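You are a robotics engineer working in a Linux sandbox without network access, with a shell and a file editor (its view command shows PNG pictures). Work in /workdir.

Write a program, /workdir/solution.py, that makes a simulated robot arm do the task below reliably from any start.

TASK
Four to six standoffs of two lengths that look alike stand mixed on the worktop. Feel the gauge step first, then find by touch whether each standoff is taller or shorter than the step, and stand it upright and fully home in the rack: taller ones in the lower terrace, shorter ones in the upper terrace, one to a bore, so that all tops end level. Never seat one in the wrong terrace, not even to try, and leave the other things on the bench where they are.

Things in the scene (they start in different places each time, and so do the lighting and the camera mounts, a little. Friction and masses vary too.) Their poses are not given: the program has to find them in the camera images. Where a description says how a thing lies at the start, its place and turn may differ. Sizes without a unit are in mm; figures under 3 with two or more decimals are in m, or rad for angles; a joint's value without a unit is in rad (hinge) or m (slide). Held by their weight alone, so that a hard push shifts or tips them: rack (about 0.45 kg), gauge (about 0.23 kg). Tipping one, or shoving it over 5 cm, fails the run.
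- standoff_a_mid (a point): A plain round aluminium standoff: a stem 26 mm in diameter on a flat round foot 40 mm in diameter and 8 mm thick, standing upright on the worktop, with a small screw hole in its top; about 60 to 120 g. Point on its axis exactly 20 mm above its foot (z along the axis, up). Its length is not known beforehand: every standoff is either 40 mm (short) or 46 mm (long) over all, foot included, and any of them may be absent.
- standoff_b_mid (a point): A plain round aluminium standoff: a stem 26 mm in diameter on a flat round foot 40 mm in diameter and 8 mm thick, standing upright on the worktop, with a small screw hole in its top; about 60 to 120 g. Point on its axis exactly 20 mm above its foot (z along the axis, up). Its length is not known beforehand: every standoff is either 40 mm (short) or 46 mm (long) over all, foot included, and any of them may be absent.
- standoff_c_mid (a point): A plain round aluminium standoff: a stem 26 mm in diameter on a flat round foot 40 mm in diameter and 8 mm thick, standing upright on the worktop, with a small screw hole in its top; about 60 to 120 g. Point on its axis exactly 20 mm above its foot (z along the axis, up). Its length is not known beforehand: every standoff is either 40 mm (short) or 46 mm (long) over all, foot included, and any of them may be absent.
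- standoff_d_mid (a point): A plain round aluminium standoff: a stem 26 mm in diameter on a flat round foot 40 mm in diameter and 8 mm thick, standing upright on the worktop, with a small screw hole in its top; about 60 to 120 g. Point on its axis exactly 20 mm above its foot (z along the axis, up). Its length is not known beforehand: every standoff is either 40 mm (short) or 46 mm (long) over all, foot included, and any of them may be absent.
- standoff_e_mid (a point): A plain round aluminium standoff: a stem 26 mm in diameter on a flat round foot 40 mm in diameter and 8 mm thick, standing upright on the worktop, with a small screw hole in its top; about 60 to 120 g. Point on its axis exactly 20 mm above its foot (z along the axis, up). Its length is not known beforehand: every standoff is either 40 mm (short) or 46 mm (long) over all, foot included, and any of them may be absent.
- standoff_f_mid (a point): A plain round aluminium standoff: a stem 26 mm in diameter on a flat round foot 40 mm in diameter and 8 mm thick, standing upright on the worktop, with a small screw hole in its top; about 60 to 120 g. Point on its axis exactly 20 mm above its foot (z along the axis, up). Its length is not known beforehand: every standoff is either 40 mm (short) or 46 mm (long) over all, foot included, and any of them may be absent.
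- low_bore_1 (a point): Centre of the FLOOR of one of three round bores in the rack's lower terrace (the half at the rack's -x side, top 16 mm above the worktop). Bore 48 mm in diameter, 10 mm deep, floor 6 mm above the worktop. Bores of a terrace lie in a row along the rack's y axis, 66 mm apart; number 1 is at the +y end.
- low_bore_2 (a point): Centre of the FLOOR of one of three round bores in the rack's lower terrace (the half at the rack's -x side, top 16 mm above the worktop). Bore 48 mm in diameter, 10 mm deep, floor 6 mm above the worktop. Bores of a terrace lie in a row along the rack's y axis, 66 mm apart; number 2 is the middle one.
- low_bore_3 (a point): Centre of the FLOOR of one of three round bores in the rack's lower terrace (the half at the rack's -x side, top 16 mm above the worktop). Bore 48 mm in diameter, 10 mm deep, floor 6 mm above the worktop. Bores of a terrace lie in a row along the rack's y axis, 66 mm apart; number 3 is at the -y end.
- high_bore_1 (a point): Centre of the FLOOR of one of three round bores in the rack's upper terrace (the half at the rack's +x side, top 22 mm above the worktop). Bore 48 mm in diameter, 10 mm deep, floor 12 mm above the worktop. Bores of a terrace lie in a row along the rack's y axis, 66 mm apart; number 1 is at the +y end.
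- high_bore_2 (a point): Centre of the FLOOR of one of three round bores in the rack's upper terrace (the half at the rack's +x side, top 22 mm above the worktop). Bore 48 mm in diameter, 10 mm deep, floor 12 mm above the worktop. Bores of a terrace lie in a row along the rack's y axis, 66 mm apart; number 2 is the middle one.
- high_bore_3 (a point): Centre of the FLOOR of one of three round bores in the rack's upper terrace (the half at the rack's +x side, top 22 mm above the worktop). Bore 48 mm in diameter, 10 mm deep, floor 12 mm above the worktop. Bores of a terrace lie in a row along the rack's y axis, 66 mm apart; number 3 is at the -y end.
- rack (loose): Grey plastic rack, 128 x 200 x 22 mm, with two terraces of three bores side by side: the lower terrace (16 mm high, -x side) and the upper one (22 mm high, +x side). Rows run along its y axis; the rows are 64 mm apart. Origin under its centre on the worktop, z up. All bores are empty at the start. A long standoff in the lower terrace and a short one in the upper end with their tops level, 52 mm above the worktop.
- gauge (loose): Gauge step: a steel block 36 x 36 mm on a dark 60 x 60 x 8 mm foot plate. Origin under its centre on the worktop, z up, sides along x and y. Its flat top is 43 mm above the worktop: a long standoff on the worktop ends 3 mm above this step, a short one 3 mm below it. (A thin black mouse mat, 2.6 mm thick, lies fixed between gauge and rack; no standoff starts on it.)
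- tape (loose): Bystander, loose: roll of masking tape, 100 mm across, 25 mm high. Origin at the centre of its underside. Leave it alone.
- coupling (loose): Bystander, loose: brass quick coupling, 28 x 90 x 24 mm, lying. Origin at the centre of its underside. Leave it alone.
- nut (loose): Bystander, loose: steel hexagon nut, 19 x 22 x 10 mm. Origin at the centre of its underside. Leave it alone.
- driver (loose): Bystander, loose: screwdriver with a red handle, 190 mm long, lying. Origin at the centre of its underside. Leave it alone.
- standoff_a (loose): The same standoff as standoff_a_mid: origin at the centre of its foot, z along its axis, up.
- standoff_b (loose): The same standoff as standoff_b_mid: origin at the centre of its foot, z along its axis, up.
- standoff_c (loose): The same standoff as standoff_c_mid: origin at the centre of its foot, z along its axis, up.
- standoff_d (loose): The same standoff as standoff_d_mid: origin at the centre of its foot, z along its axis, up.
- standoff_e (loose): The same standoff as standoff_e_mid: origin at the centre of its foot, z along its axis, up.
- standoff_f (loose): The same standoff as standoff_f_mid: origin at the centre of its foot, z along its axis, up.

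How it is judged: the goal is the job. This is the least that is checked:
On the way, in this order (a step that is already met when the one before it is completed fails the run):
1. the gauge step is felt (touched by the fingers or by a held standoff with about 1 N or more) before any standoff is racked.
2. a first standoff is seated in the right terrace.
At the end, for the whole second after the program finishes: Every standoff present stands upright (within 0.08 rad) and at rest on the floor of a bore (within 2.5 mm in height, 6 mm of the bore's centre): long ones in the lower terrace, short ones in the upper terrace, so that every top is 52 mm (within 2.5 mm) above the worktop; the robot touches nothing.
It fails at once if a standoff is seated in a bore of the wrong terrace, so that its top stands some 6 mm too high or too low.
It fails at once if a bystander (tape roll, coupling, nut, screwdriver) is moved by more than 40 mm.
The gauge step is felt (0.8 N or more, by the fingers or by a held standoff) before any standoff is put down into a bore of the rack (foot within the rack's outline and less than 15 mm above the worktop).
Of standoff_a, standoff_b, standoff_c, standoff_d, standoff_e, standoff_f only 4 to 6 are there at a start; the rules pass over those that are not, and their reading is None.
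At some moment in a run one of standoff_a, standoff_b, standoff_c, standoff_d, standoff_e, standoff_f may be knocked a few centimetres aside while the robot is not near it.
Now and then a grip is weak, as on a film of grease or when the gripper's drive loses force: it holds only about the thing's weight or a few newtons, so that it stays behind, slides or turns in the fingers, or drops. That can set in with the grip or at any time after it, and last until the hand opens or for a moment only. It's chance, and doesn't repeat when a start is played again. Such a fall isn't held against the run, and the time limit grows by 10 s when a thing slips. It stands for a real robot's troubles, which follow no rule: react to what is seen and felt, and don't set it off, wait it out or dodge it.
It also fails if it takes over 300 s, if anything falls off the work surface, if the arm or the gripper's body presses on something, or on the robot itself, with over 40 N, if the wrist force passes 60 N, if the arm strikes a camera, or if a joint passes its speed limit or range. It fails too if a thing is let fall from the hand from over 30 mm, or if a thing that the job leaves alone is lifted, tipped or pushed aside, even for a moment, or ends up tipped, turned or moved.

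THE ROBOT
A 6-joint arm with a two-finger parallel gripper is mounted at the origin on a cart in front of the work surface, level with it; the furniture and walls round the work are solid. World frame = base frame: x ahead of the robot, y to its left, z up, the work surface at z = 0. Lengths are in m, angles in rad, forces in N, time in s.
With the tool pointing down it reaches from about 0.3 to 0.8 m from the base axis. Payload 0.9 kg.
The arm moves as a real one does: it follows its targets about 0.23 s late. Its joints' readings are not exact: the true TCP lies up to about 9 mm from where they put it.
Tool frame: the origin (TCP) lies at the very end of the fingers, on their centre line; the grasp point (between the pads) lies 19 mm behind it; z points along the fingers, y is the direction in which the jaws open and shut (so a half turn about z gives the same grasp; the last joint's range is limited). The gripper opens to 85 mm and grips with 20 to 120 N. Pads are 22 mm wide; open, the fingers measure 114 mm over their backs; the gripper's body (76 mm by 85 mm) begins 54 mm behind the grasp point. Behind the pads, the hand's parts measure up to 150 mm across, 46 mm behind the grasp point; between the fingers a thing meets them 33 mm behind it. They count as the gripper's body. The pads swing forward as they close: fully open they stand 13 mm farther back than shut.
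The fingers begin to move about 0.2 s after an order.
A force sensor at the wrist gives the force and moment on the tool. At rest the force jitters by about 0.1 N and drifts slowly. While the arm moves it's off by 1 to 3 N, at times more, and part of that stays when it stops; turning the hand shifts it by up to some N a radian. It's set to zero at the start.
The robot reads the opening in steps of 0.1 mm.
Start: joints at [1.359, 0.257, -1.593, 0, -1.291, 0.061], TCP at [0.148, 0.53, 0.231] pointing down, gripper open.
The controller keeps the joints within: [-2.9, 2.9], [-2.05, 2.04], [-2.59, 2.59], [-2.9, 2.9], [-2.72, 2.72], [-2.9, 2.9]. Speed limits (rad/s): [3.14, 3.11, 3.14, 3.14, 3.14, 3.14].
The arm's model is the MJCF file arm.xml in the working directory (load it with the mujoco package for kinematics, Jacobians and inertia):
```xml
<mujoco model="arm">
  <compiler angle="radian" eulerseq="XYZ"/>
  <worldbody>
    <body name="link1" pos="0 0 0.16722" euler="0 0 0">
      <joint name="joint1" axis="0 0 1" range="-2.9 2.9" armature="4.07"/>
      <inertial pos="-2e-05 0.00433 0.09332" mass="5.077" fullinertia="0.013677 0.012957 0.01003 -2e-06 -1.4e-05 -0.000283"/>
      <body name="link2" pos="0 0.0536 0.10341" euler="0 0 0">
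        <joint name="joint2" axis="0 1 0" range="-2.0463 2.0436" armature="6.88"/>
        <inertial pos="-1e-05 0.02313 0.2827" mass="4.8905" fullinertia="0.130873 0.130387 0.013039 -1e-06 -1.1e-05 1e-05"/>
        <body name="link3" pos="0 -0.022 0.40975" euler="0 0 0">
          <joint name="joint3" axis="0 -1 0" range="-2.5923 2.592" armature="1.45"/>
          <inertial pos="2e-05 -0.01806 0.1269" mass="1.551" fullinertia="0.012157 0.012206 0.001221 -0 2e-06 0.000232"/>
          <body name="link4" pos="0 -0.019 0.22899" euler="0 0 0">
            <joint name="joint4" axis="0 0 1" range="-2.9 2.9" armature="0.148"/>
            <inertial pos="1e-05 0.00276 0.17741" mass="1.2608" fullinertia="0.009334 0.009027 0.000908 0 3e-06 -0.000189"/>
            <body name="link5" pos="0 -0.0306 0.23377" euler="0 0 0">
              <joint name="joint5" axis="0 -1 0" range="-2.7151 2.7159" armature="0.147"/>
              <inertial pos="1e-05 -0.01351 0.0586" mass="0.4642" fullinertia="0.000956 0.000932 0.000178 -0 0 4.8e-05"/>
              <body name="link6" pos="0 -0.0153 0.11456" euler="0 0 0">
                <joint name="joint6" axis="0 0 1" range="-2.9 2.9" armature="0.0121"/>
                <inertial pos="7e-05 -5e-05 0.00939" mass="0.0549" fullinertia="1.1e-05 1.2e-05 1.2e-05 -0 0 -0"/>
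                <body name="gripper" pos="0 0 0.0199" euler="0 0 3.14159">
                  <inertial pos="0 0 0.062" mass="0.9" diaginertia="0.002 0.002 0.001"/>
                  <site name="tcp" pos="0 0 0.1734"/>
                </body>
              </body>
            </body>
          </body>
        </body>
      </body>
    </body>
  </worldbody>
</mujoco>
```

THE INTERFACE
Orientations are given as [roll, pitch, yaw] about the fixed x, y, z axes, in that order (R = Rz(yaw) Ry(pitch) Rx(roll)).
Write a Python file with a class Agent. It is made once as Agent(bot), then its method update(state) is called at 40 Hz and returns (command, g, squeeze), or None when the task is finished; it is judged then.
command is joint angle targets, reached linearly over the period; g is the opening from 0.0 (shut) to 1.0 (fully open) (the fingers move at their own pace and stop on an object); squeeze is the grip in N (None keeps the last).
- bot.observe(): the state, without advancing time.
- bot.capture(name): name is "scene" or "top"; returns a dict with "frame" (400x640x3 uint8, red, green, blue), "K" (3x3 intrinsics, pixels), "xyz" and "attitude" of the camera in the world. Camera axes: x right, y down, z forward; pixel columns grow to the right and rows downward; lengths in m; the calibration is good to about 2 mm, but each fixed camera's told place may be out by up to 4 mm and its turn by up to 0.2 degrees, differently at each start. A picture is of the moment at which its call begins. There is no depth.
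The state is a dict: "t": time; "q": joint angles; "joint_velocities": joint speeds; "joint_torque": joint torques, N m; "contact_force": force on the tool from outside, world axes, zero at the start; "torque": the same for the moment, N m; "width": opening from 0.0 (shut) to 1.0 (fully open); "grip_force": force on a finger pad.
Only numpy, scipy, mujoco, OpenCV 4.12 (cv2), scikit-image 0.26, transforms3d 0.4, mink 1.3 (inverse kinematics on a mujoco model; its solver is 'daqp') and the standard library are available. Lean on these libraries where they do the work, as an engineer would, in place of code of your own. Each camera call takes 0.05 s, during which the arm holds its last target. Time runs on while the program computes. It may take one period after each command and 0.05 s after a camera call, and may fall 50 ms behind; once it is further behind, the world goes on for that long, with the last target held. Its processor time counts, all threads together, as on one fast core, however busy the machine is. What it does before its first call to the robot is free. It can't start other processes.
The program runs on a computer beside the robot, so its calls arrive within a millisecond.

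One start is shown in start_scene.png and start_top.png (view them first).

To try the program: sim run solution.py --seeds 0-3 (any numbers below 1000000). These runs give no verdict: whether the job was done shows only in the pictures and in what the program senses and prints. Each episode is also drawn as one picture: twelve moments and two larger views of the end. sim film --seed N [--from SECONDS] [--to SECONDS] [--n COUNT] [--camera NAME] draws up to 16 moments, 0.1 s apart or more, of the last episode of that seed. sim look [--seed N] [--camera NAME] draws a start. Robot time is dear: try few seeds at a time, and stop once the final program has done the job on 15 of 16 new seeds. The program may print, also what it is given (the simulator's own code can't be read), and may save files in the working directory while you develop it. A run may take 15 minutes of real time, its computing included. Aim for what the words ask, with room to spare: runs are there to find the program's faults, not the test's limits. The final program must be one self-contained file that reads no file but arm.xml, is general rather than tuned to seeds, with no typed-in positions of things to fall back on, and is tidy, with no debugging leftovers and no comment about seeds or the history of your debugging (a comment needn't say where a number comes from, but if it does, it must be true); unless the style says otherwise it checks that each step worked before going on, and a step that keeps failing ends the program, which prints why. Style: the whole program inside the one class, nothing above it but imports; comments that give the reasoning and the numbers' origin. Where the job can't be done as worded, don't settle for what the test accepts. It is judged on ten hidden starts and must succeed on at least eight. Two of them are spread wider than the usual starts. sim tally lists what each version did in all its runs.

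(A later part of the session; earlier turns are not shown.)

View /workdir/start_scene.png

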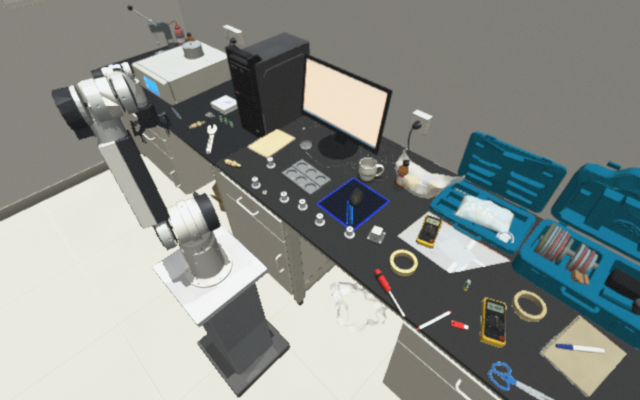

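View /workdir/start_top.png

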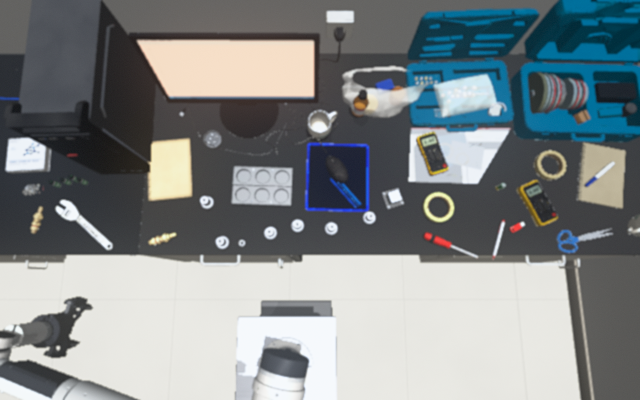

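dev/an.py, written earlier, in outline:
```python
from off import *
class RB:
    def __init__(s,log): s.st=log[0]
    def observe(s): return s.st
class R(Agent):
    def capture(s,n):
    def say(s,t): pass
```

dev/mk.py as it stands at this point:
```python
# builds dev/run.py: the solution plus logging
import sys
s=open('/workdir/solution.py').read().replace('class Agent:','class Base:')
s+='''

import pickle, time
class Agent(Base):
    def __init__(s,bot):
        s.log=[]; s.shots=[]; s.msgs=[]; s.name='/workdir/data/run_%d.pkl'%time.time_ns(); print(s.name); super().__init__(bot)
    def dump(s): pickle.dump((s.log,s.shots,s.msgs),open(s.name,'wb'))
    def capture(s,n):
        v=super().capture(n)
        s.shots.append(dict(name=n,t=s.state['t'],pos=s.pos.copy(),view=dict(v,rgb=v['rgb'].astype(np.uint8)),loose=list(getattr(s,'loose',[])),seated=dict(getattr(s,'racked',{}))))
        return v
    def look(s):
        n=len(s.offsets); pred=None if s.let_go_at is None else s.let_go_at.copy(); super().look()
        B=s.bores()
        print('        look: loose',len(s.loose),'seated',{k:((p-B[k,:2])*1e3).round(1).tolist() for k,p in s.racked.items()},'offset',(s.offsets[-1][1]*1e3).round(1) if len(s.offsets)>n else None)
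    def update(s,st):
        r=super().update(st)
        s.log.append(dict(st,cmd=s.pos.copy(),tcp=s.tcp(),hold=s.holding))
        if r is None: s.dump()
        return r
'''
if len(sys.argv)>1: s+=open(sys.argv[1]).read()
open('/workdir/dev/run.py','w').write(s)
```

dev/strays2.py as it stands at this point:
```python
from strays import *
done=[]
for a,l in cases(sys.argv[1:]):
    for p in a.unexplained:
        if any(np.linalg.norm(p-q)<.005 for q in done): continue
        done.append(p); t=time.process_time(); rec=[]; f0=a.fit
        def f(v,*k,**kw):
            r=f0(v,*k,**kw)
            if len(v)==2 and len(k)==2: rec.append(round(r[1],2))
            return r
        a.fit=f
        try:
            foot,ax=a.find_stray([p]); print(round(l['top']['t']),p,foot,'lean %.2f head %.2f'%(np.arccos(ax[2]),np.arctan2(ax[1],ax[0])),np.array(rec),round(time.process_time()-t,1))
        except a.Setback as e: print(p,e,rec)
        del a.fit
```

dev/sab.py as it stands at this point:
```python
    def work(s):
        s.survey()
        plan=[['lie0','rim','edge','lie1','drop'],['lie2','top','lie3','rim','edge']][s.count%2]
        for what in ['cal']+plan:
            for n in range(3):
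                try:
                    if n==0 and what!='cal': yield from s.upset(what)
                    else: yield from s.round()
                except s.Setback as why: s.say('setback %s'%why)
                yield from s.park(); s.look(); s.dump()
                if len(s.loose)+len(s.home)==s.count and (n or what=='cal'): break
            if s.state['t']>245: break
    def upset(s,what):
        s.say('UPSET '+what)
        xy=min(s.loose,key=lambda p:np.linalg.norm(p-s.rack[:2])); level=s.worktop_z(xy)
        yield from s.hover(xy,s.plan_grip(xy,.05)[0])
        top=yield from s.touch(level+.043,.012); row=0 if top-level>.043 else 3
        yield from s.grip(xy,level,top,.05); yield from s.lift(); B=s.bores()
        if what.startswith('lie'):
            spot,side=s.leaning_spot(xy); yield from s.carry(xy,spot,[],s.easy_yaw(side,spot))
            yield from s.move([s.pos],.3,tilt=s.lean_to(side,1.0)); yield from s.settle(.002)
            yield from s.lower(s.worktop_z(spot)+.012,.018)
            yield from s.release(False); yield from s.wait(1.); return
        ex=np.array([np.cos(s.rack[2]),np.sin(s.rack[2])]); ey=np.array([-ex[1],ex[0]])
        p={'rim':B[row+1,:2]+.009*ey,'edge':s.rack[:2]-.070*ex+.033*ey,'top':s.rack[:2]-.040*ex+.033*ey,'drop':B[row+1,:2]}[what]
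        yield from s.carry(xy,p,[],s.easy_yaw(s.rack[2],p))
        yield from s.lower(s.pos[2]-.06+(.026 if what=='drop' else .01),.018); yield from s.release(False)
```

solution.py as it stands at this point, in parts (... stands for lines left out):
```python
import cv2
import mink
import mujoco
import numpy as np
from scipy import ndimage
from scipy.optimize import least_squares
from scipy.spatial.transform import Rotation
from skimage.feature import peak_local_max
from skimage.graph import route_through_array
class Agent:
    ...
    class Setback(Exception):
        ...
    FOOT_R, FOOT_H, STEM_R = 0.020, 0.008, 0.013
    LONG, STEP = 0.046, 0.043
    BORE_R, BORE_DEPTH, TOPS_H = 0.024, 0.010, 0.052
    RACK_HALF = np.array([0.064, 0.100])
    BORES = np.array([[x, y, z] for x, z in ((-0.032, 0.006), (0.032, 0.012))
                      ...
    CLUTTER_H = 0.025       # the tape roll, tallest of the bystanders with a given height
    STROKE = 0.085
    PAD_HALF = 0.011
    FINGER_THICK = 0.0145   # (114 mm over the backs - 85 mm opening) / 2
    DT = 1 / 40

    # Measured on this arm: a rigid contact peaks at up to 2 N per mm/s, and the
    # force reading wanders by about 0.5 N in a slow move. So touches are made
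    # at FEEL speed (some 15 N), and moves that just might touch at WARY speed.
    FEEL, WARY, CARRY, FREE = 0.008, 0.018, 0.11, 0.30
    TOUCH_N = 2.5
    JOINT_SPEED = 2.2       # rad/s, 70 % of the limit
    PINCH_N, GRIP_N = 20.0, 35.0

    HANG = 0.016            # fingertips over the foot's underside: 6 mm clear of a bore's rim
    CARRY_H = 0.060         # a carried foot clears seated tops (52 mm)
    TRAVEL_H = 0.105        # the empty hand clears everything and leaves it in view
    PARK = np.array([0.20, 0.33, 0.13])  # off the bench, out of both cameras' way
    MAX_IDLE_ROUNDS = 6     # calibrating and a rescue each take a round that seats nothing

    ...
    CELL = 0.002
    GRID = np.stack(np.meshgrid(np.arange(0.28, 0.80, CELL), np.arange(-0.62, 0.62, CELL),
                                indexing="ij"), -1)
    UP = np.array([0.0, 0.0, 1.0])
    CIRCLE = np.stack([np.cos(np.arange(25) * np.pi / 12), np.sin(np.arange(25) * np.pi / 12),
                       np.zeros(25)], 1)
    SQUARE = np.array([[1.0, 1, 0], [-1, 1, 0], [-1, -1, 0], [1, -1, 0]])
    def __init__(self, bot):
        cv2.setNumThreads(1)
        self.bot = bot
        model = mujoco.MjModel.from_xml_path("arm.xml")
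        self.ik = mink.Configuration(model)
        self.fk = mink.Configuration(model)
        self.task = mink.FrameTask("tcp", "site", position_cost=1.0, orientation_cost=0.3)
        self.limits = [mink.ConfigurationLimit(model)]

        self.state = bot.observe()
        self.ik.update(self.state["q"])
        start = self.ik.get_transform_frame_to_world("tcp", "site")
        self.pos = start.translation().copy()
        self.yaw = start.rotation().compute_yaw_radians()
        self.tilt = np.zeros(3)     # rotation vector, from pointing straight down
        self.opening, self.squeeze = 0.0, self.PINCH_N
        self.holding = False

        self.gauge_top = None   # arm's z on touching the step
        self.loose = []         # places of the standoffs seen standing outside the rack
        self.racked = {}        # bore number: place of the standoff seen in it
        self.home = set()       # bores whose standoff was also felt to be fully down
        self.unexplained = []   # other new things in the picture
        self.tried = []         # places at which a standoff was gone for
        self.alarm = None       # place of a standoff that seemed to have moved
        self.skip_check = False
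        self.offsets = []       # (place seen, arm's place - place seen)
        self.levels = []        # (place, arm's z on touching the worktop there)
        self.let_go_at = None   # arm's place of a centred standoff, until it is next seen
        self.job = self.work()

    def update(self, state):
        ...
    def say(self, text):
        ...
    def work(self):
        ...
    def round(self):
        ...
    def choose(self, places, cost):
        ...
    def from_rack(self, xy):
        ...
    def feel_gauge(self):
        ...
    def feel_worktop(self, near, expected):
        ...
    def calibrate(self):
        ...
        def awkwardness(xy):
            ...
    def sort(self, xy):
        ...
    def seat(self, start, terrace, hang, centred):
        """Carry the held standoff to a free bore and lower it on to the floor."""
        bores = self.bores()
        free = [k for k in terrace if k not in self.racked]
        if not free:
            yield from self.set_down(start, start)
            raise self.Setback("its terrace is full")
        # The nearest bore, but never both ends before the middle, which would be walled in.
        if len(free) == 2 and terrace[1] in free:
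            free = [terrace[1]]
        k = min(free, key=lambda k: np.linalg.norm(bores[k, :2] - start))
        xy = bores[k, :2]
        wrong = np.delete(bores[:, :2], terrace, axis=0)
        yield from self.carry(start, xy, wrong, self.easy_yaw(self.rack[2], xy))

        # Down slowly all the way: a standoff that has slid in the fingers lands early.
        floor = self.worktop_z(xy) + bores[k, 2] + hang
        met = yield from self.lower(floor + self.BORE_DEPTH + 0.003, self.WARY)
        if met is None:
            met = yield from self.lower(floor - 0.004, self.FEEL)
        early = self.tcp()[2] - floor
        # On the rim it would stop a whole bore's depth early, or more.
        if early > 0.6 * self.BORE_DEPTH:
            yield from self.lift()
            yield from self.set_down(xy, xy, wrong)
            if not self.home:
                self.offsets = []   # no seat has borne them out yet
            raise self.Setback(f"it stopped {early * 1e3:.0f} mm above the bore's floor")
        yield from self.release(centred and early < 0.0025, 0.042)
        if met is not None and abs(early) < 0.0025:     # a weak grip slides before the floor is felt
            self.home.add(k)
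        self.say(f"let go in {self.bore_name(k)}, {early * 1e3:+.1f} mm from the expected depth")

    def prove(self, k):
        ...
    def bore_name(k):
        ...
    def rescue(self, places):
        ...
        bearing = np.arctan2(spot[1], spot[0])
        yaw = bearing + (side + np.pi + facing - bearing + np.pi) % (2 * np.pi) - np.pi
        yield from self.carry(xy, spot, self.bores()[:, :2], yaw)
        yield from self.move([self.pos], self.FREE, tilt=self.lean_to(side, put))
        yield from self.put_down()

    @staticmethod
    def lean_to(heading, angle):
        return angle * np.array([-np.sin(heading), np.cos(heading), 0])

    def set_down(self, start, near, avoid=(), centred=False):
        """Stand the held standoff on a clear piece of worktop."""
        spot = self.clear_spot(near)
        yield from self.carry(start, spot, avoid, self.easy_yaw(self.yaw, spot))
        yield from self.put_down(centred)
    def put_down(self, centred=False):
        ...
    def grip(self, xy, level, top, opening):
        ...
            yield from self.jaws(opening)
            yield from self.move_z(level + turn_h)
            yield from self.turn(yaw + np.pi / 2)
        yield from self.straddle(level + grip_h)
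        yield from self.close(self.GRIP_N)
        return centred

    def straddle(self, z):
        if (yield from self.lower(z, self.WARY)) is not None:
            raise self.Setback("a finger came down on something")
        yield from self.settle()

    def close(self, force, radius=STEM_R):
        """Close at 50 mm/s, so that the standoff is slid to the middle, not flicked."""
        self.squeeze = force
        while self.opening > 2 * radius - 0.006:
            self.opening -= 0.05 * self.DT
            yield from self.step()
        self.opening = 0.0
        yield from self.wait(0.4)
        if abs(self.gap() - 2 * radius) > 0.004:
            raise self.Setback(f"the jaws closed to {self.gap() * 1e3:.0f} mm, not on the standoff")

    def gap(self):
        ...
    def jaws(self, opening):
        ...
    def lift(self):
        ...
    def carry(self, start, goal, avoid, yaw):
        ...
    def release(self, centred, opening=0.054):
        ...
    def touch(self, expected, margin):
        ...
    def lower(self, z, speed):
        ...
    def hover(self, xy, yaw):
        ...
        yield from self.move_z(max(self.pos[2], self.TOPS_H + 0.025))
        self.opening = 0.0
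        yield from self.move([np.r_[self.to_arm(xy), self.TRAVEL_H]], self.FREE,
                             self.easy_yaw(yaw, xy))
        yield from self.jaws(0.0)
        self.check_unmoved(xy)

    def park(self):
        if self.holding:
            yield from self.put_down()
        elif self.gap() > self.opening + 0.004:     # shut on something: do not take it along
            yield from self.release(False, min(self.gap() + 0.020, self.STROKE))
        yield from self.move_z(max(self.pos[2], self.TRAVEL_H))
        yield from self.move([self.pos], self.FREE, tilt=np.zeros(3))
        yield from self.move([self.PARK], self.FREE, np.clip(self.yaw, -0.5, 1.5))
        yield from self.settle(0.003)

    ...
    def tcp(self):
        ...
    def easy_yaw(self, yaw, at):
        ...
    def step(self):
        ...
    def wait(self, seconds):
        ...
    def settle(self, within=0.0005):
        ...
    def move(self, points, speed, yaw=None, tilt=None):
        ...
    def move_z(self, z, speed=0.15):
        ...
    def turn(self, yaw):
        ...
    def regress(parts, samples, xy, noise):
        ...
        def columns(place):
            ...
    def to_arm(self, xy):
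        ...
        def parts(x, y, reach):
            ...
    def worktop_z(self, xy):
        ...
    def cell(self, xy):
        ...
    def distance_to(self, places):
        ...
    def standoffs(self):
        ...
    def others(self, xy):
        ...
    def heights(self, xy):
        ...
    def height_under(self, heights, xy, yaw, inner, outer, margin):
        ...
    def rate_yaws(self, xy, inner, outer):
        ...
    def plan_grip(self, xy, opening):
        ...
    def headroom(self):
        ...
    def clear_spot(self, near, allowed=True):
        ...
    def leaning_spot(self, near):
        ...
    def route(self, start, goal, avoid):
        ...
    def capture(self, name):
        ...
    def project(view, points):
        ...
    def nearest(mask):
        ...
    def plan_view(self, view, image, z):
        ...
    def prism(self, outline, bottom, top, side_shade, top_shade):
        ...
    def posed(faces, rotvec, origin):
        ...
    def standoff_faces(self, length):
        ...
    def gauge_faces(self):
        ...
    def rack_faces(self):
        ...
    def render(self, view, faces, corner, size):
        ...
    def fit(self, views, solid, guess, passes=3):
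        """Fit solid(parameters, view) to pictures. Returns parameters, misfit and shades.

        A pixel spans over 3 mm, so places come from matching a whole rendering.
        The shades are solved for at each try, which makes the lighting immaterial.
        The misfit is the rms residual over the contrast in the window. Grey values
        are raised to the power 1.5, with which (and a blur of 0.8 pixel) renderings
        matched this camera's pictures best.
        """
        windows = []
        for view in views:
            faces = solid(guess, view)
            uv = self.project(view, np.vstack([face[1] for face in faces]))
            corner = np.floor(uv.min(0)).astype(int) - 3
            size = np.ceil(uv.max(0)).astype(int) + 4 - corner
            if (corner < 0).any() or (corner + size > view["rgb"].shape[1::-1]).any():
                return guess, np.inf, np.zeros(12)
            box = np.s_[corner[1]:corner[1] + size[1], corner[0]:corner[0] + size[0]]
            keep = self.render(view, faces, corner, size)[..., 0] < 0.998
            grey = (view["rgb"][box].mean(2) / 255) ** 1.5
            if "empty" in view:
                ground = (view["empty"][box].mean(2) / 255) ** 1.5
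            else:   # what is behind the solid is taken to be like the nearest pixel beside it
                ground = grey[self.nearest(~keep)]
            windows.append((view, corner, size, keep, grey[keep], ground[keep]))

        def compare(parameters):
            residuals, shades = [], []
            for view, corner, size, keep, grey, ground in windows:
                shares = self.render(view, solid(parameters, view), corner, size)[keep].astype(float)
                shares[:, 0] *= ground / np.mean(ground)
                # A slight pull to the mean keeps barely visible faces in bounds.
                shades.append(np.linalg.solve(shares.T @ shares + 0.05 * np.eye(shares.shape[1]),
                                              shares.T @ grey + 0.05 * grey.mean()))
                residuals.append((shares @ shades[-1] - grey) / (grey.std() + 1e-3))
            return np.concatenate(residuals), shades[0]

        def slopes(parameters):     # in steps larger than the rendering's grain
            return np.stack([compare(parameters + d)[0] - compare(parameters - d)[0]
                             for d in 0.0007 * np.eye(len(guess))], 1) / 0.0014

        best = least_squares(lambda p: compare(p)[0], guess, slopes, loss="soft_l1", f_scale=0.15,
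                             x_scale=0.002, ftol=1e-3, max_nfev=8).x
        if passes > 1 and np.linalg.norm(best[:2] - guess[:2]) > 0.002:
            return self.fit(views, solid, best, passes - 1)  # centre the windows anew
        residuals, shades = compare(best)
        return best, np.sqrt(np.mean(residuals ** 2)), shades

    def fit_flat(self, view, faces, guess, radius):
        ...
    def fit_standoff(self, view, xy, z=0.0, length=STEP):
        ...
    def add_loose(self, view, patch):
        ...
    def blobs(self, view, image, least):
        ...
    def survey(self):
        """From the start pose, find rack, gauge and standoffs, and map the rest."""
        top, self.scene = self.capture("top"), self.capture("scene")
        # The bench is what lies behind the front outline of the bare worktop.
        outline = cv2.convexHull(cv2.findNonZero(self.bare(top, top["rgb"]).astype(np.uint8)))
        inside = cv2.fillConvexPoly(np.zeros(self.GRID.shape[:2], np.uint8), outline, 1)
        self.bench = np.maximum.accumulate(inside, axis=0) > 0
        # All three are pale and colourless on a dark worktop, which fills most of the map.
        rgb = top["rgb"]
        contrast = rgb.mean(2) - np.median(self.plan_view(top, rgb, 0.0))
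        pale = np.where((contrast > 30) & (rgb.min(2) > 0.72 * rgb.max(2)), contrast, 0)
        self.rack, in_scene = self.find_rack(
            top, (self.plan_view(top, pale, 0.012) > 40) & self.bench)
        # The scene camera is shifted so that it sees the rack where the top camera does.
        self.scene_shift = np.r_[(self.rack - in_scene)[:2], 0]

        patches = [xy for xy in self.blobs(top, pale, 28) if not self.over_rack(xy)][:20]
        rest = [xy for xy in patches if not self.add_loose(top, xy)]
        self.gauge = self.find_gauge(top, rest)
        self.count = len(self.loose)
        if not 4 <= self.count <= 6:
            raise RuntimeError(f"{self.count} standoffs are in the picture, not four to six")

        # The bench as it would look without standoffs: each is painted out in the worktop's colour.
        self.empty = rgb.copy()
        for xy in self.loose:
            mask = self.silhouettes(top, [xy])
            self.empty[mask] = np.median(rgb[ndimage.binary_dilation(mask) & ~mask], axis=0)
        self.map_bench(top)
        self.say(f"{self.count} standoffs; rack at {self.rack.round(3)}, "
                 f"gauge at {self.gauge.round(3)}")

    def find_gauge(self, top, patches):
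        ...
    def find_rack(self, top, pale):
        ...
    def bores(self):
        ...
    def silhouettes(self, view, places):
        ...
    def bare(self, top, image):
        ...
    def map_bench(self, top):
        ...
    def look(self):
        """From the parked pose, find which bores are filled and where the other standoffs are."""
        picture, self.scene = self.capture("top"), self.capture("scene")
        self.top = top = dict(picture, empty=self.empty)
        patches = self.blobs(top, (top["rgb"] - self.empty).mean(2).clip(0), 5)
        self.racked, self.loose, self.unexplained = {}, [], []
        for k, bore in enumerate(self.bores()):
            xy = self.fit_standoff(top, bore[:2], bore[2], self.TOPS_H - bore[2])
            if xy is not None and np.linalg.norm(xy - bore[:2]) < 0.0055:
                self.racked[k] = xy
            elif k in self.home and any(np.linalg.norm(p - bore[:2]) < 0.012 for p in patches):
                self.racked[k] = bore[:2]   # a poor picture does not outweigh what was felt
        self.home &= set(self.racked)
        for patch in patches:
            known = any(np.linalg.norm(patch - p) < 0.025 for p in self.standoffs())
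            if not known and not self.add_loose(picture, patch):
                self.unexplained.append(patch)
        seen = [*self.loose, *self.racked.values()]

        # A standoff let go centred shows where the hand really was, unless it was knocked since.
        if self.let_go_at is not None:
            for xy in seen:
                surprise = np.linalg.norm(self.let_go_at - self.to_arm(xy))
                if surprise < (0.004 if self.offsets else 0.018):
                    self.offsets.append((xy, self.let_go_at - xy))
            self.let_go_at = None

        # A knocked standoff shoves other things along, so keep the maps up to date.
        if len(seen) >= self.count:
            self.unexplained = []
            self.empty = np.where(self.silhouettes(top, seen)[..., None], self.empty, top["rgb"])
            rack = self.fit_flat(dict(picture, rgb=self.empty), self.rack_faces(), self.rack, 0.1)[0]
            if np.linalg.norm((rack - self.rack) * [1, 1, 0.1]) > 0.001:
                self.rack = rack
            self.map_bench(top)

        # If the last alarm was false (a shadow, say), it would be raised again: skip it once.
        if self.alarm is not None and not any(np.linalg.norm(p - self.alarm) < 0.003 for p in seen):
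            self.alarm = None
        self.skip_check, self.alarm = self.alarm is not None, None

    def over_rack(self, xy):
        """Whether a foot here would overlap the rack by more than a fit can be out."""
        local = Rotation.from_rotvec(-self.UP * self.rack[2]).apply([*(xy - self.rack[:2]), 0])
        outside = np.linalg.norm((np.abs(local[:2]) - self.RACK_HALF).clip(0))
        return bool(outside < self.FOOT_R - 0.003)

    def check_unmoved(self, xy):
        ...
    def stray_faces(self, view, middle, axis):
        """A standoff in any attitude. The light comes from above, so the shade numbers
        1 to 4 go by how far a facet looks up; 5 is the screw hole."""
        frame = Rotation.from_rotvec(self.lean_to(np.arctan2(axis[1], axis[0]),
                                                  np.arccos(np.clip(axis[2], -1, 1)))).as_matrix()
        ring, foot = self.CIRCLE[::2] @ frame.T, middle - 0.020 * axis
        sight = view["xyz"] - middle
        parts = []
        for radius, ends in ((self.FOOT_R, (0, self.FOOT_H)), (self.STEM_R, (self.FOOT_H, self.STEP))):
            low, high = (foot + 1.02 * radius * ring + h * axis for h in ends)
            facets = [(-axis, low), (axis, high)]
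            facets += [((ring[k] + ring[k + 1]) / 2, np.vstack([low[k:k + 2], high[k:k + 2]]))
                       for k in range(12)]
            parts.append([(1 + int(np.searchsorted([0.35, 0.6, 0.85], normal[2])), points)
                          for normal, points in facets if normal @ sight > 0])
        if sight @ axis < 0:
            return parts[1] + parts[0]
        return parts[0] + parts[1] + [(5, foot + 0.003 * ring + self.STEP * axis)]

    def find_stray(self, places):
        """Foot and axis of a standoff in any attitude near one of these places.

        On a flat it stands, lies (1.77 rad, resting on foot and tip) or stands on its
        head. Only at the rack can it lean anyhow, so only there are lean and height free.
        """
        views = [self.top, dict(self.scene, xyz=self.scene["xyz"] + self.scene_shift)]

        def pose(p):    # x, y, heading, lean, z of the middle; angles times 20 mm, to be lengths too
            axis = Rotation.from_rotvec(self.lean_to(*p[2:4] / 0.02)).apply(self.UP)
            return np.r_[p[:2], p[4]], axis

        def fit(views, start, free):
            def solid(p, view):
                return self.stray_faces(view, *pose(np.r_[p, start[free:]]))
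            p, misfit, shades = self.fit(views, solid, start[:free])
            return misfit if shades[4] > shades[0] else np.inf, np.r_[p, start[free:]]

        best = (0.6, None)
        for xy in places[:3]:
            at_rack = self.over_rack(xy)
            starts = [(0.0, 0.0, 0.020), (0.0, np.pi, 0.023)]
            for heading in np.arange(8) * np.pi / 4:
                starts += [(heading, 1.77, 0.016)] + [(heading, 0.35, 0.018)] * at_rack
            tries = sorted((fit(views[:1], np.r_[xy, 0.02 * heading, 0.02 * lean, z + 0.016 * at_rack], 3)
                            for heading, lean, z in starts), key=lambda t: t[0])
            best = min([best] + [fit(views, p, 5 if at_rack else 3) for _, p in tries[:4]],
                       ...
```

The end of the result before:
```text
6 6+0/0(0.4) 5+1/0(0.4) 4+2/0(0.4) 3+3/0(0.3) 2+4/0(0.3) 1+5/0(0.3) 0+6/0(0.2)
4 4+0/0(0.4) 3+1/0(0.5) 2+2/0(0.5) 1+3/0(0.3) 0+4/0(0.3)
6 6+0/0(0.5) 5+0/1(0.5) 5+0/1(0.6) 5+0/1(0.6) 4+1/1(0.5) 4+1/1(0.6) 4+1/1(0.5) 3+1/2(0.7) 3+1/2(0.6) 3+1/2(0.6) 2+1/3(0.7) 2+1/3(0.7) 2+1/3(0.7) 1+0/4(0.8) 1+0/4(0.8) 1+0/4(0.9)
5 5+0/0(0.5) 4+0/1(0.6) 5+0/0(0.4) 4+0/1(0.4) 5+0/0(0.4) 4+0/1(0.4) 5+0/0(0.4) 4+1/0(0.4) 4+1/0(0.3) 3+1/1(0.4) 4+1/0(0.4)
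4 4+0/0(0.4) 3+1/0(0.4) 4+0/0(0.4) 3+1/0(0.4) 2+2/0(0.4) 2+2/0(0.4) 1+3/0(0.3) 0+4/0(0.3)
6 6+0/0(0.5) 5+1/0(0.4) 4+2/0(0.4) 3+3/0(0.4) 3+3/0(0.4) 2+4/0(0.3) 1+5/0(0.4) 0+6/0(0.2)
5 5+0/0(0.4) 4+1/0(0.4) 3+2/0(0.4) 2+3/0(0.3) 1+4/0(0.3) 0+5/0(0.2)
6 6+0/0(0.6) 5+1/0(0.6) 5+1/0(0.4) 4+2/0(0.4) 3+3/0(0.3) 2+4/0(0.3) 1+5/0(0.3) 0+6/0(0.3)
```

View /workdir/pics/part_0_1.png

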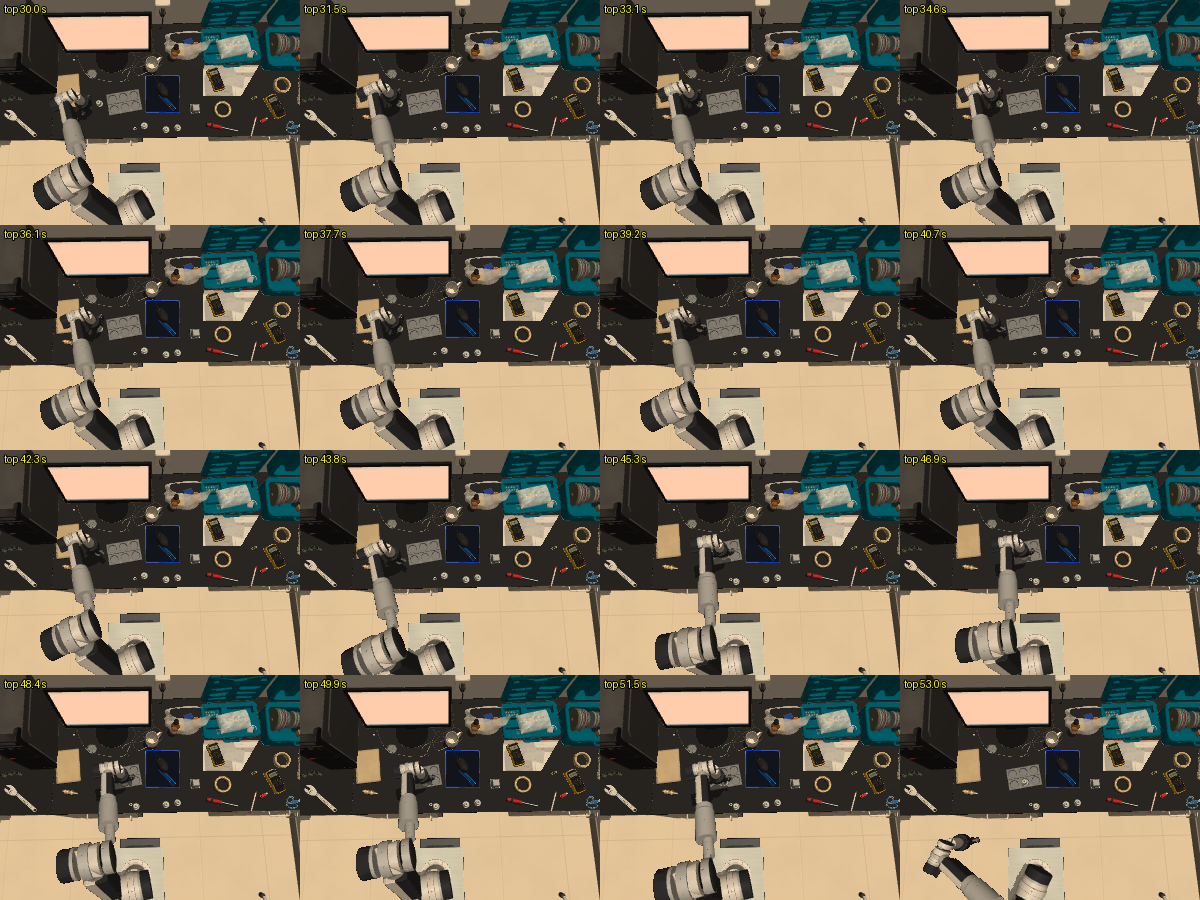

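```bash
cd /workdir; cat > dev/mv.py <<'E'
from an import *
import glob
alarms=0;n=0
for f in sorted(glob.glob('data/run_17992236*')+glob.glob('data/run_17992249*')):
    a,log,shots,looks=replay(f)
    for i,s in enumerate(shots):
        if s['name']=='top': a.next=dict(scene=shots[i+1]); a.scene=a.capture('scene'); continue
        if shots[i-1]['name']=='top': continue
        a.next=dict(scene=s); a.loose=s['loose']; a.pos=s['pos']; n+=1
        try: a.check_unmoved(a.pos[:2])
        except a.Setback as e: print('false alarm',f,s['t'],e)
print(n,'checks')
a,log,shots,looks=replay(glob.glob('data/run_17992236109*')[0]); a.next=looks[1]; a.look()
for s in shots:
    if 54<s['t']<60:
        a.next=dict(scene=s); a.pos=s['pos']
        try: a.check_unmoved(a.pos[:2]); print('missed')
        except a.Setback as e: print(s['t'],e)
E
OMP_NUM_THREADS=1 python3 dev/mv.py
sed -i "s/'drop':B\[row+1,:2\]/'drop':B[row,:2]/" dev/sab.py; python3 dev/mk.py dev/sab.py; sim run dev/run.py --seeds 2
```

```text
85 checks
55.125 the standoff at [ 0.42 -0.05] has moved
59.125 the standoff at [ 0.42 -0.05] has moved
seed 2: ran (222.11 s, 9.61 s of it while the program computed)
  peaks (forces smoothed over 0.04 s; joint_speed as a share of its limit): {'wrist_N': 24.03, 'joint_speed': 0.59}
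  printed:
    /workdir/data/run_1799226157837830856.pkl
    [  0.0 s] 6 standoffs; rack at [0.59  0.155 0.086], gauge at [ 0.526 -0.355  0.277]
    [ 11.3 s] gauge step felt: 43.0 mm
            look: loose 6 seated {} offset [-0.8  3.2]
    [ 30.6 s] UPSET lie0
            look: loose 5 seated {} offset None
    [ 56.0 s] a standoff at [0.427 0.154 0.02 ] leans by 1.77 rad; standing it up
            look: loose 6 seated {} offset None
    [ 76.9 s] UPSET rim
            look: loose 5 seated {1: [-1.3, 0.9]} offset None
    [102.6 s] the standoff in bore 2 of the lower terrace is home
            look: loose 5 seated {1: [-1.6, 0.9]} offset None
    [104.7 s] UPSET edge
            look: loose 4 seated {1: [-1.4, 0.9]} offset None
    [124.5 s] a standoff at [0.49  0.181 0.02 ] leans by 1.77 rad; standing it up
            look: loose 5 seated {1: [-1.6, 0.9]} offset None
    [145.2 s] UPSET lie1
            look: loose 4 seated {1: [-1.6, 0.9]} offset None
    [170.1 s] a standoff at [0.472 0.17  0.02 ] leans by 1.77 rad; standing it up
            look: loose 5 seated {1: [-1.6, 0.8]} offset None
    [191.5 s] UPSET drop
            look: loose 4 seated {1: [-1.6, 0.9], 3: [0.5, 3.4]} offset None
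    [217.9 s] the standoff in bore 1 of the upper terrace is home
            look: loose 4 seated {1: [-1.6, 0.9], 3: [0.1, 3.2]} offset None
seed 2 drawn, picture: /workdir/pics/film_33_2.png
1 run
```

```bash
cd /workdir; python3 - <<'E'
s=open('solution.py').read()
def rep(a,b):
    global s
    assert s.count(a)==1,a
    s=s.replace(a,b)
rep("""        are raised to the power 1.5, with which (and a blur of 0.8 pixel) renderings
        matched this camera's pictures best.
""","""        are raised to the power 1.5: with that and a blur of 0.8 pixel, a rendered
        standoff matches its picture to about a tenth of the contrast.
""")
rep("""        for radius, ends in ((self.FOOT_R, (0, self.FOOT_H)), (self.STEM_R, (self.FOOT_H, self.STEP))):
            low, high = (foot + 1.02 * radius * ring + h * axis for h in ends)
""","""        for radius, *ends in ((self.FOOT_R, 0, self.FOOT_H), (self.STEM_R, self.FOOT_H, self.STEP)):
            # Twelve facets need 2 % more radius to have the circle's area.
            low, high = (foot + 1.02 * radius * ring + h * axis for h in ends)
""")
rep("""        def pose(p):    # x, y, heading, lean, z of the middle; angles times 20 mm, to be lengths too
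""","""        def pose(p):    # x, y, heading, lean, z of the middle; the angles times 20 mm
""")
rep("""            tries = sorted((fit(views[:1], np.r_[xy, 0.02 * heading, 0.02 * lean, z + 0.016 * at_rack], 3)
                            for heading, lean, z in starts), key=lambda t: t[0])
""","""            starts = [np.r_[xy, 0.02 * heading, 0.02 * lean, z + 0.016 * at_rack]
                      for heading, lean, z in starts]
            # All are tried in the top picture alone, the best four again in both.
            tries = sorted((fit(views[:1], start, 3) for start in starts), key=lambda t: t[0])
""")
rep("""                shares = self.render(view, solid(parameters, view), corner, size)[keep].astype(float)
                shares[:, 0] *= ground / np.mean(ground)
""","""                shares = self.render(view, solid(parameters, view), corner, size)
                shares = shares[keep].astype(float)
                shares[:, 0] *= ground / (ground.mean() + 1e-9)
""")
rep("""            rack = self.fit_flat(dict(picture, rgb=self.empty), self.rack_faces(), self.rack, 0.1)[0]
""","""            emptied = dict(picture, rgb=self.empty)
            rack = self.fit_flat(emptied, self.rack_faces(), self.rack, 0.1)[0]
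""")
rep("# The bench as it would look without standoffs: each is painted out in the worktop's colour.","# The bench without its standoffs: each is painted out in the worktop's colour.")
rep("""        if met is not None and abs(early) < 0.0025:     # a weak grip slides before the floor is felt
""","""        # A weak grip slides before the floor is felt; that standoff's top is felt next round.
        if met is not None and abs(early) < 0.0025:
""")
rep("""        if self.alarm is not None and not any(np.linalg.norm(p - self.alarm) < 0.003 for p in seen):
            self.alarm = None
        self.skip_check, self.alarm = self.alarm is not None, None
""","""        self.skip_check = self.alarm is not None and any(np.linalg.norm(p - self.alarm) < 0.003
                                                         for p in seen)
        self.alarm = None
""")
rep("# All three are pale and colourless on a dark worktop, which fills most of the map.","# What is sought is pale and colourless; the dark worktop fills most of the map.")
rep("""        outside = np.linalg.norm((np.abs""","""        outside = np.linalg.norm((np.abs""")
rep("    FEEL, WARY, CARRY, FREE = 0.008, 0.018, 0.11, 0.30\n    TOUCH_N = 2.5\n","    FEEL, WARY = 0.008, 0.018\n    TOUCH_N = 2.5\n    CARRY, FREE = 0.11, 0.30    # mean speeds; the first is too slow to topple a dropped standoff\n")
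rep("    PINCH_N, GRIP_N = 20.0, 35.0\n","    PINCH_N, GRIP_N = 20.0, 35.0    # the gripper's least; 30 times a standoff's greatest weight\n")
rep("        self.tried = []         # places at which a standoff was gone for\n","        self.tried = []         # places of the standoffs chosen so far\n")
rep('''    def straddle(self, z):
''','''    def straddle(self, z):
        """Lower the open fingers past the stem."""
''')
rep('''    def close(self, force, radius=STEM_R):
        """Close at 50 mm/s, so that the standoff is slid to the middle, not flicked."""
''','''    def close(self, force, radius=STEM_R):
        """Close at 50 mm/s, so that the standoff is slid to the middle, not flicked.

        The last wait covers the fingers' 0.2 s delay.
        """
''')
rep('''    def park(self):
''','''    def park(self):
        """Leave the cameras' view with an empty hand, whatever the round ended in."""
''')
rep('''    def lean_to(heading, angle):
''','''    def lean_to(heading, angle):
        """Rotation vector that tips the vertical towards a heading."""
''')
open('solution.py','w').write(s)
E
awk 'length>100{print FILENAME":"FNR": "length}' solution.py; python3 -m pyflakes solution.py 2>&1 | head; wc -l solution.py
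OMP_NUM_THREADS=1 python3 dev/strays2.py data/run_1799226157837830856.pkl; md5sum solution.py; time sim run solution.py --seeds 100-103
```

```text
1058 solution.py
56 [0.42  0.176] [0.427 0.154 0.02 ] lean 1.77 head 1.90 [0.13 0.13 0.13 0.46] 0.5
125 [0.468 0.18 ] [0.49  0.181 0.02 ] lean 1.77 head -3.04 [0.16 0.16 0.16 0.4 ] 0.5
170 [0.464 0.192] [0.472 0.17  0.02 ] lean 1.77 head 1.88 [0.13 0.13 0.13 0.13] 0.6
bb496efa33a4abf512a7a612df697212  solution.py
seed 100: ran (163.86 s, 4.08 s of it while the program computed)
  peaks (forces smoothed over 0.04 s; joint_speed as a share of its limit): {'wrist_N': 16.47, 'joint_speed': 0.58}
  printed:
    [  0.0 s] 5 standoffs; rack at [ 0.57   0.156 -0.29 ], gauge at [ 0.544 -0.337  0.041]
    [ 11.1 s] gauge step felt: 43.1 mm
    [ 12.9 s] setback: the standoff at [0.408 0.089] has moved
    [ 36.1 s] standoff at [0.435 0.092] ends -3.0 mm from the step
    [ 51.9 s] let go in bore 3 of the upper terrace, +0.1 mm from the expected depth
    [ 64.1 s] standoff at [0.427 0.357] ends -3.0 mm from the step
    [ 79.9 s] let go in bore 2 of the upper terrace, +0.2 mm from the expected depth
    [ 91.3 s] standoff at [ 0.4   -0.163] ends +3.1 mm from the step
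    [108.1 s] let go in bore 3 of the lower terrace, +0.1 mm from the expected depth
    [115.4 s] standoff at [ 0.417 -0.237] ends -3.0 mm from the step
    [133.6 s] let go in bore 1 of the upper terrace, +0.1 mm from the expected depth
    [143.4 s] standoff at [0.507 0.009] ends +3.0 mm from the step
    [160.1 s] let go in bore 2 of the lower terrace, +0.0 mm from the expected depth
    [162.2 s] done: all 5 standoffs are seated
seed 101: ran (189.1 s, 4.62 s of it while the program computed)
  peaks (forces smoothed over 0.04 s; joint_speed as a share of its limit): {'wrist_N': 24.48, 'joint_speed': 0.58}
  printed:
    [  0.0 s] 5 standoffs; rack at [ 0.586  0.095 -0.078], gauge at [ 0.531 -0.442  0.17 ]
    [ 13.1 s] gauge step felt: 43.1 mm
    [ 44.2 s] standoff at [0.484 0.1  ] ends +3.1 mm from the step
    [ 58.7 s] let go in bore 2 of the lower terrace, +0.0 mm from the expected depth
    [ 69.2 s] standoff at [0.402 0.009] ends +3.1 mm from the step
    [ 87.3 s] let go in bore 3 of the lower terrace, +0.1 mm from the expected depth
    [ 94.4 s] standoff at [ 0.426 -0.043] ends -2.9 mm from the step
    [102.2 s] setback: the standoff slipped out of the fingers
    [109.6 s] standoff at [ 0.424 -0.043] ends -2.9 mm from the step
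    [124.6 s] let go in bore 3 of the upper terrace, +0.1 mm from the expected depth
    [135.5 s] standoff at [ 0.429 -0.166] ends -3.0 mm from the step
    [154.3 s] let go in bore 2 of the upper terrace, +0.1 mm from the expected depth
    [165.6 s] standoff at [ 0.405 -0.31 ] ends -3.0 mm from the step
    [185.2 s] let go in bore 1 of the upper terrace, +0.0 mm from the expected depth
    [187.5 s] done: all 5 standoffs are seated
seed 102: ran (164.29 s, 4.12 s of it while the program computed)
  peaks (forces smoothed over 0.04 s; joint_speed as a share of its limit): {'wrist_N': 16.54, 'joint_speed': 0.6}
  printed:
    [  0.0 s] 5 standoffs; rack at [ 0.618  0.181 -0.123], gauge at [ 0.54  -0.372 -0.196]
    [ 11.1 s] gauge step felt: 43.1 mm
    [ 13.7 s] setback: the standoff at [0.525 0.04 ] has moved
    [ 38.5 s] standoff at [0.413 0.352] ends -3.0 mm from the step
    [ 54.0 s] let go in bore 1 of the upper terrace, +0.3 mm from the expected depth
    [ 64.4 s] standoff at [ 0.44  -0.023] ends +3.1 mm from the step
    [ 80.2 s] let go in bore 3 of the lower terrace, +0.1 mm from the expected depth
    [ 93.1 s] standoff at [ 0.468 -0.317] ends -3.0 mm from the step
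    [111.2 s] let go in bore 2 of the upper terrace, +0.1 mm from the expected depth
    [117.1 s] standoff at [0.5   0.188] ends +3.0 mm from the step
    [131.8 s] let go in bore 2 of the lower terrace, +0.0 mm from the expected depth
    [143.6 s] standoff at [0.558 0.065] ends -3.0 mm from the step
    [160.3 s] let go in bore 3 of the upper terrace, +0.2 mm from the expected depth
    [162.7 s] done: all 5 standoffs are seated
seed 103: ran (135.04 s, 4.37 s of it while the program computed)
  peaks (forces smoothed over 0.04 s; joint_speed as a share of its limit): {'wrist_N': 15.82, 'joint_speed': 0.53}
  printed:
    [  0.0 s] 4 standoffs; rack at [ 0.564  0.082 -0.025], gauge at [ 0.517 -0.407  0.134]
    [ 11.9 s] gauge step felt: 43.1 mm
    [ 32.9 s] standoff at [0.448 0.145] ends -3.0 mm from the step
    [ 48.2 s] let go in bore 1 of the upper terrace, +0.1 mm from the expected depth
    [ 58.8 s] standoff at [ 0.426 -0.084] ends +3.1 mm from the step
    [ 74.0 s] let go in bore 3 of the lower terrace, +0.1 mm from the expected depth
    [ 81.4 s] standoff at [ 0.44  -0.194] ends -3.0 mm from the step
    [ 97.6 s] let go in bore 2 of the upper terrace, +0.1 mm from the expected depth
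    [106.4 s] setback: the standoff at [ 0.481 -0.293] has moved
    [113.7 s] standoff at [ 0.481 -0.293] ends +3.1 mm from the step
    [131.2 s] let go in bore 2 of the lower terrace, +0.1 mm from the expected depth
    [133.4 s] done: all 4 standoffs are seated
seed 100 drawn, picture: /workdir/pics/film_37_100.png
seed 101 drawn, picture: /workdir/pics/film_37_101.png
seed 102 drawn, picture: /workdir/pics/film_37_102.png
seed 103 drawn, picture: /workdir/pics/film_37_103.png
4 run

real	3m39.287s
user	0m0.022s
sys	0m0.009s
```

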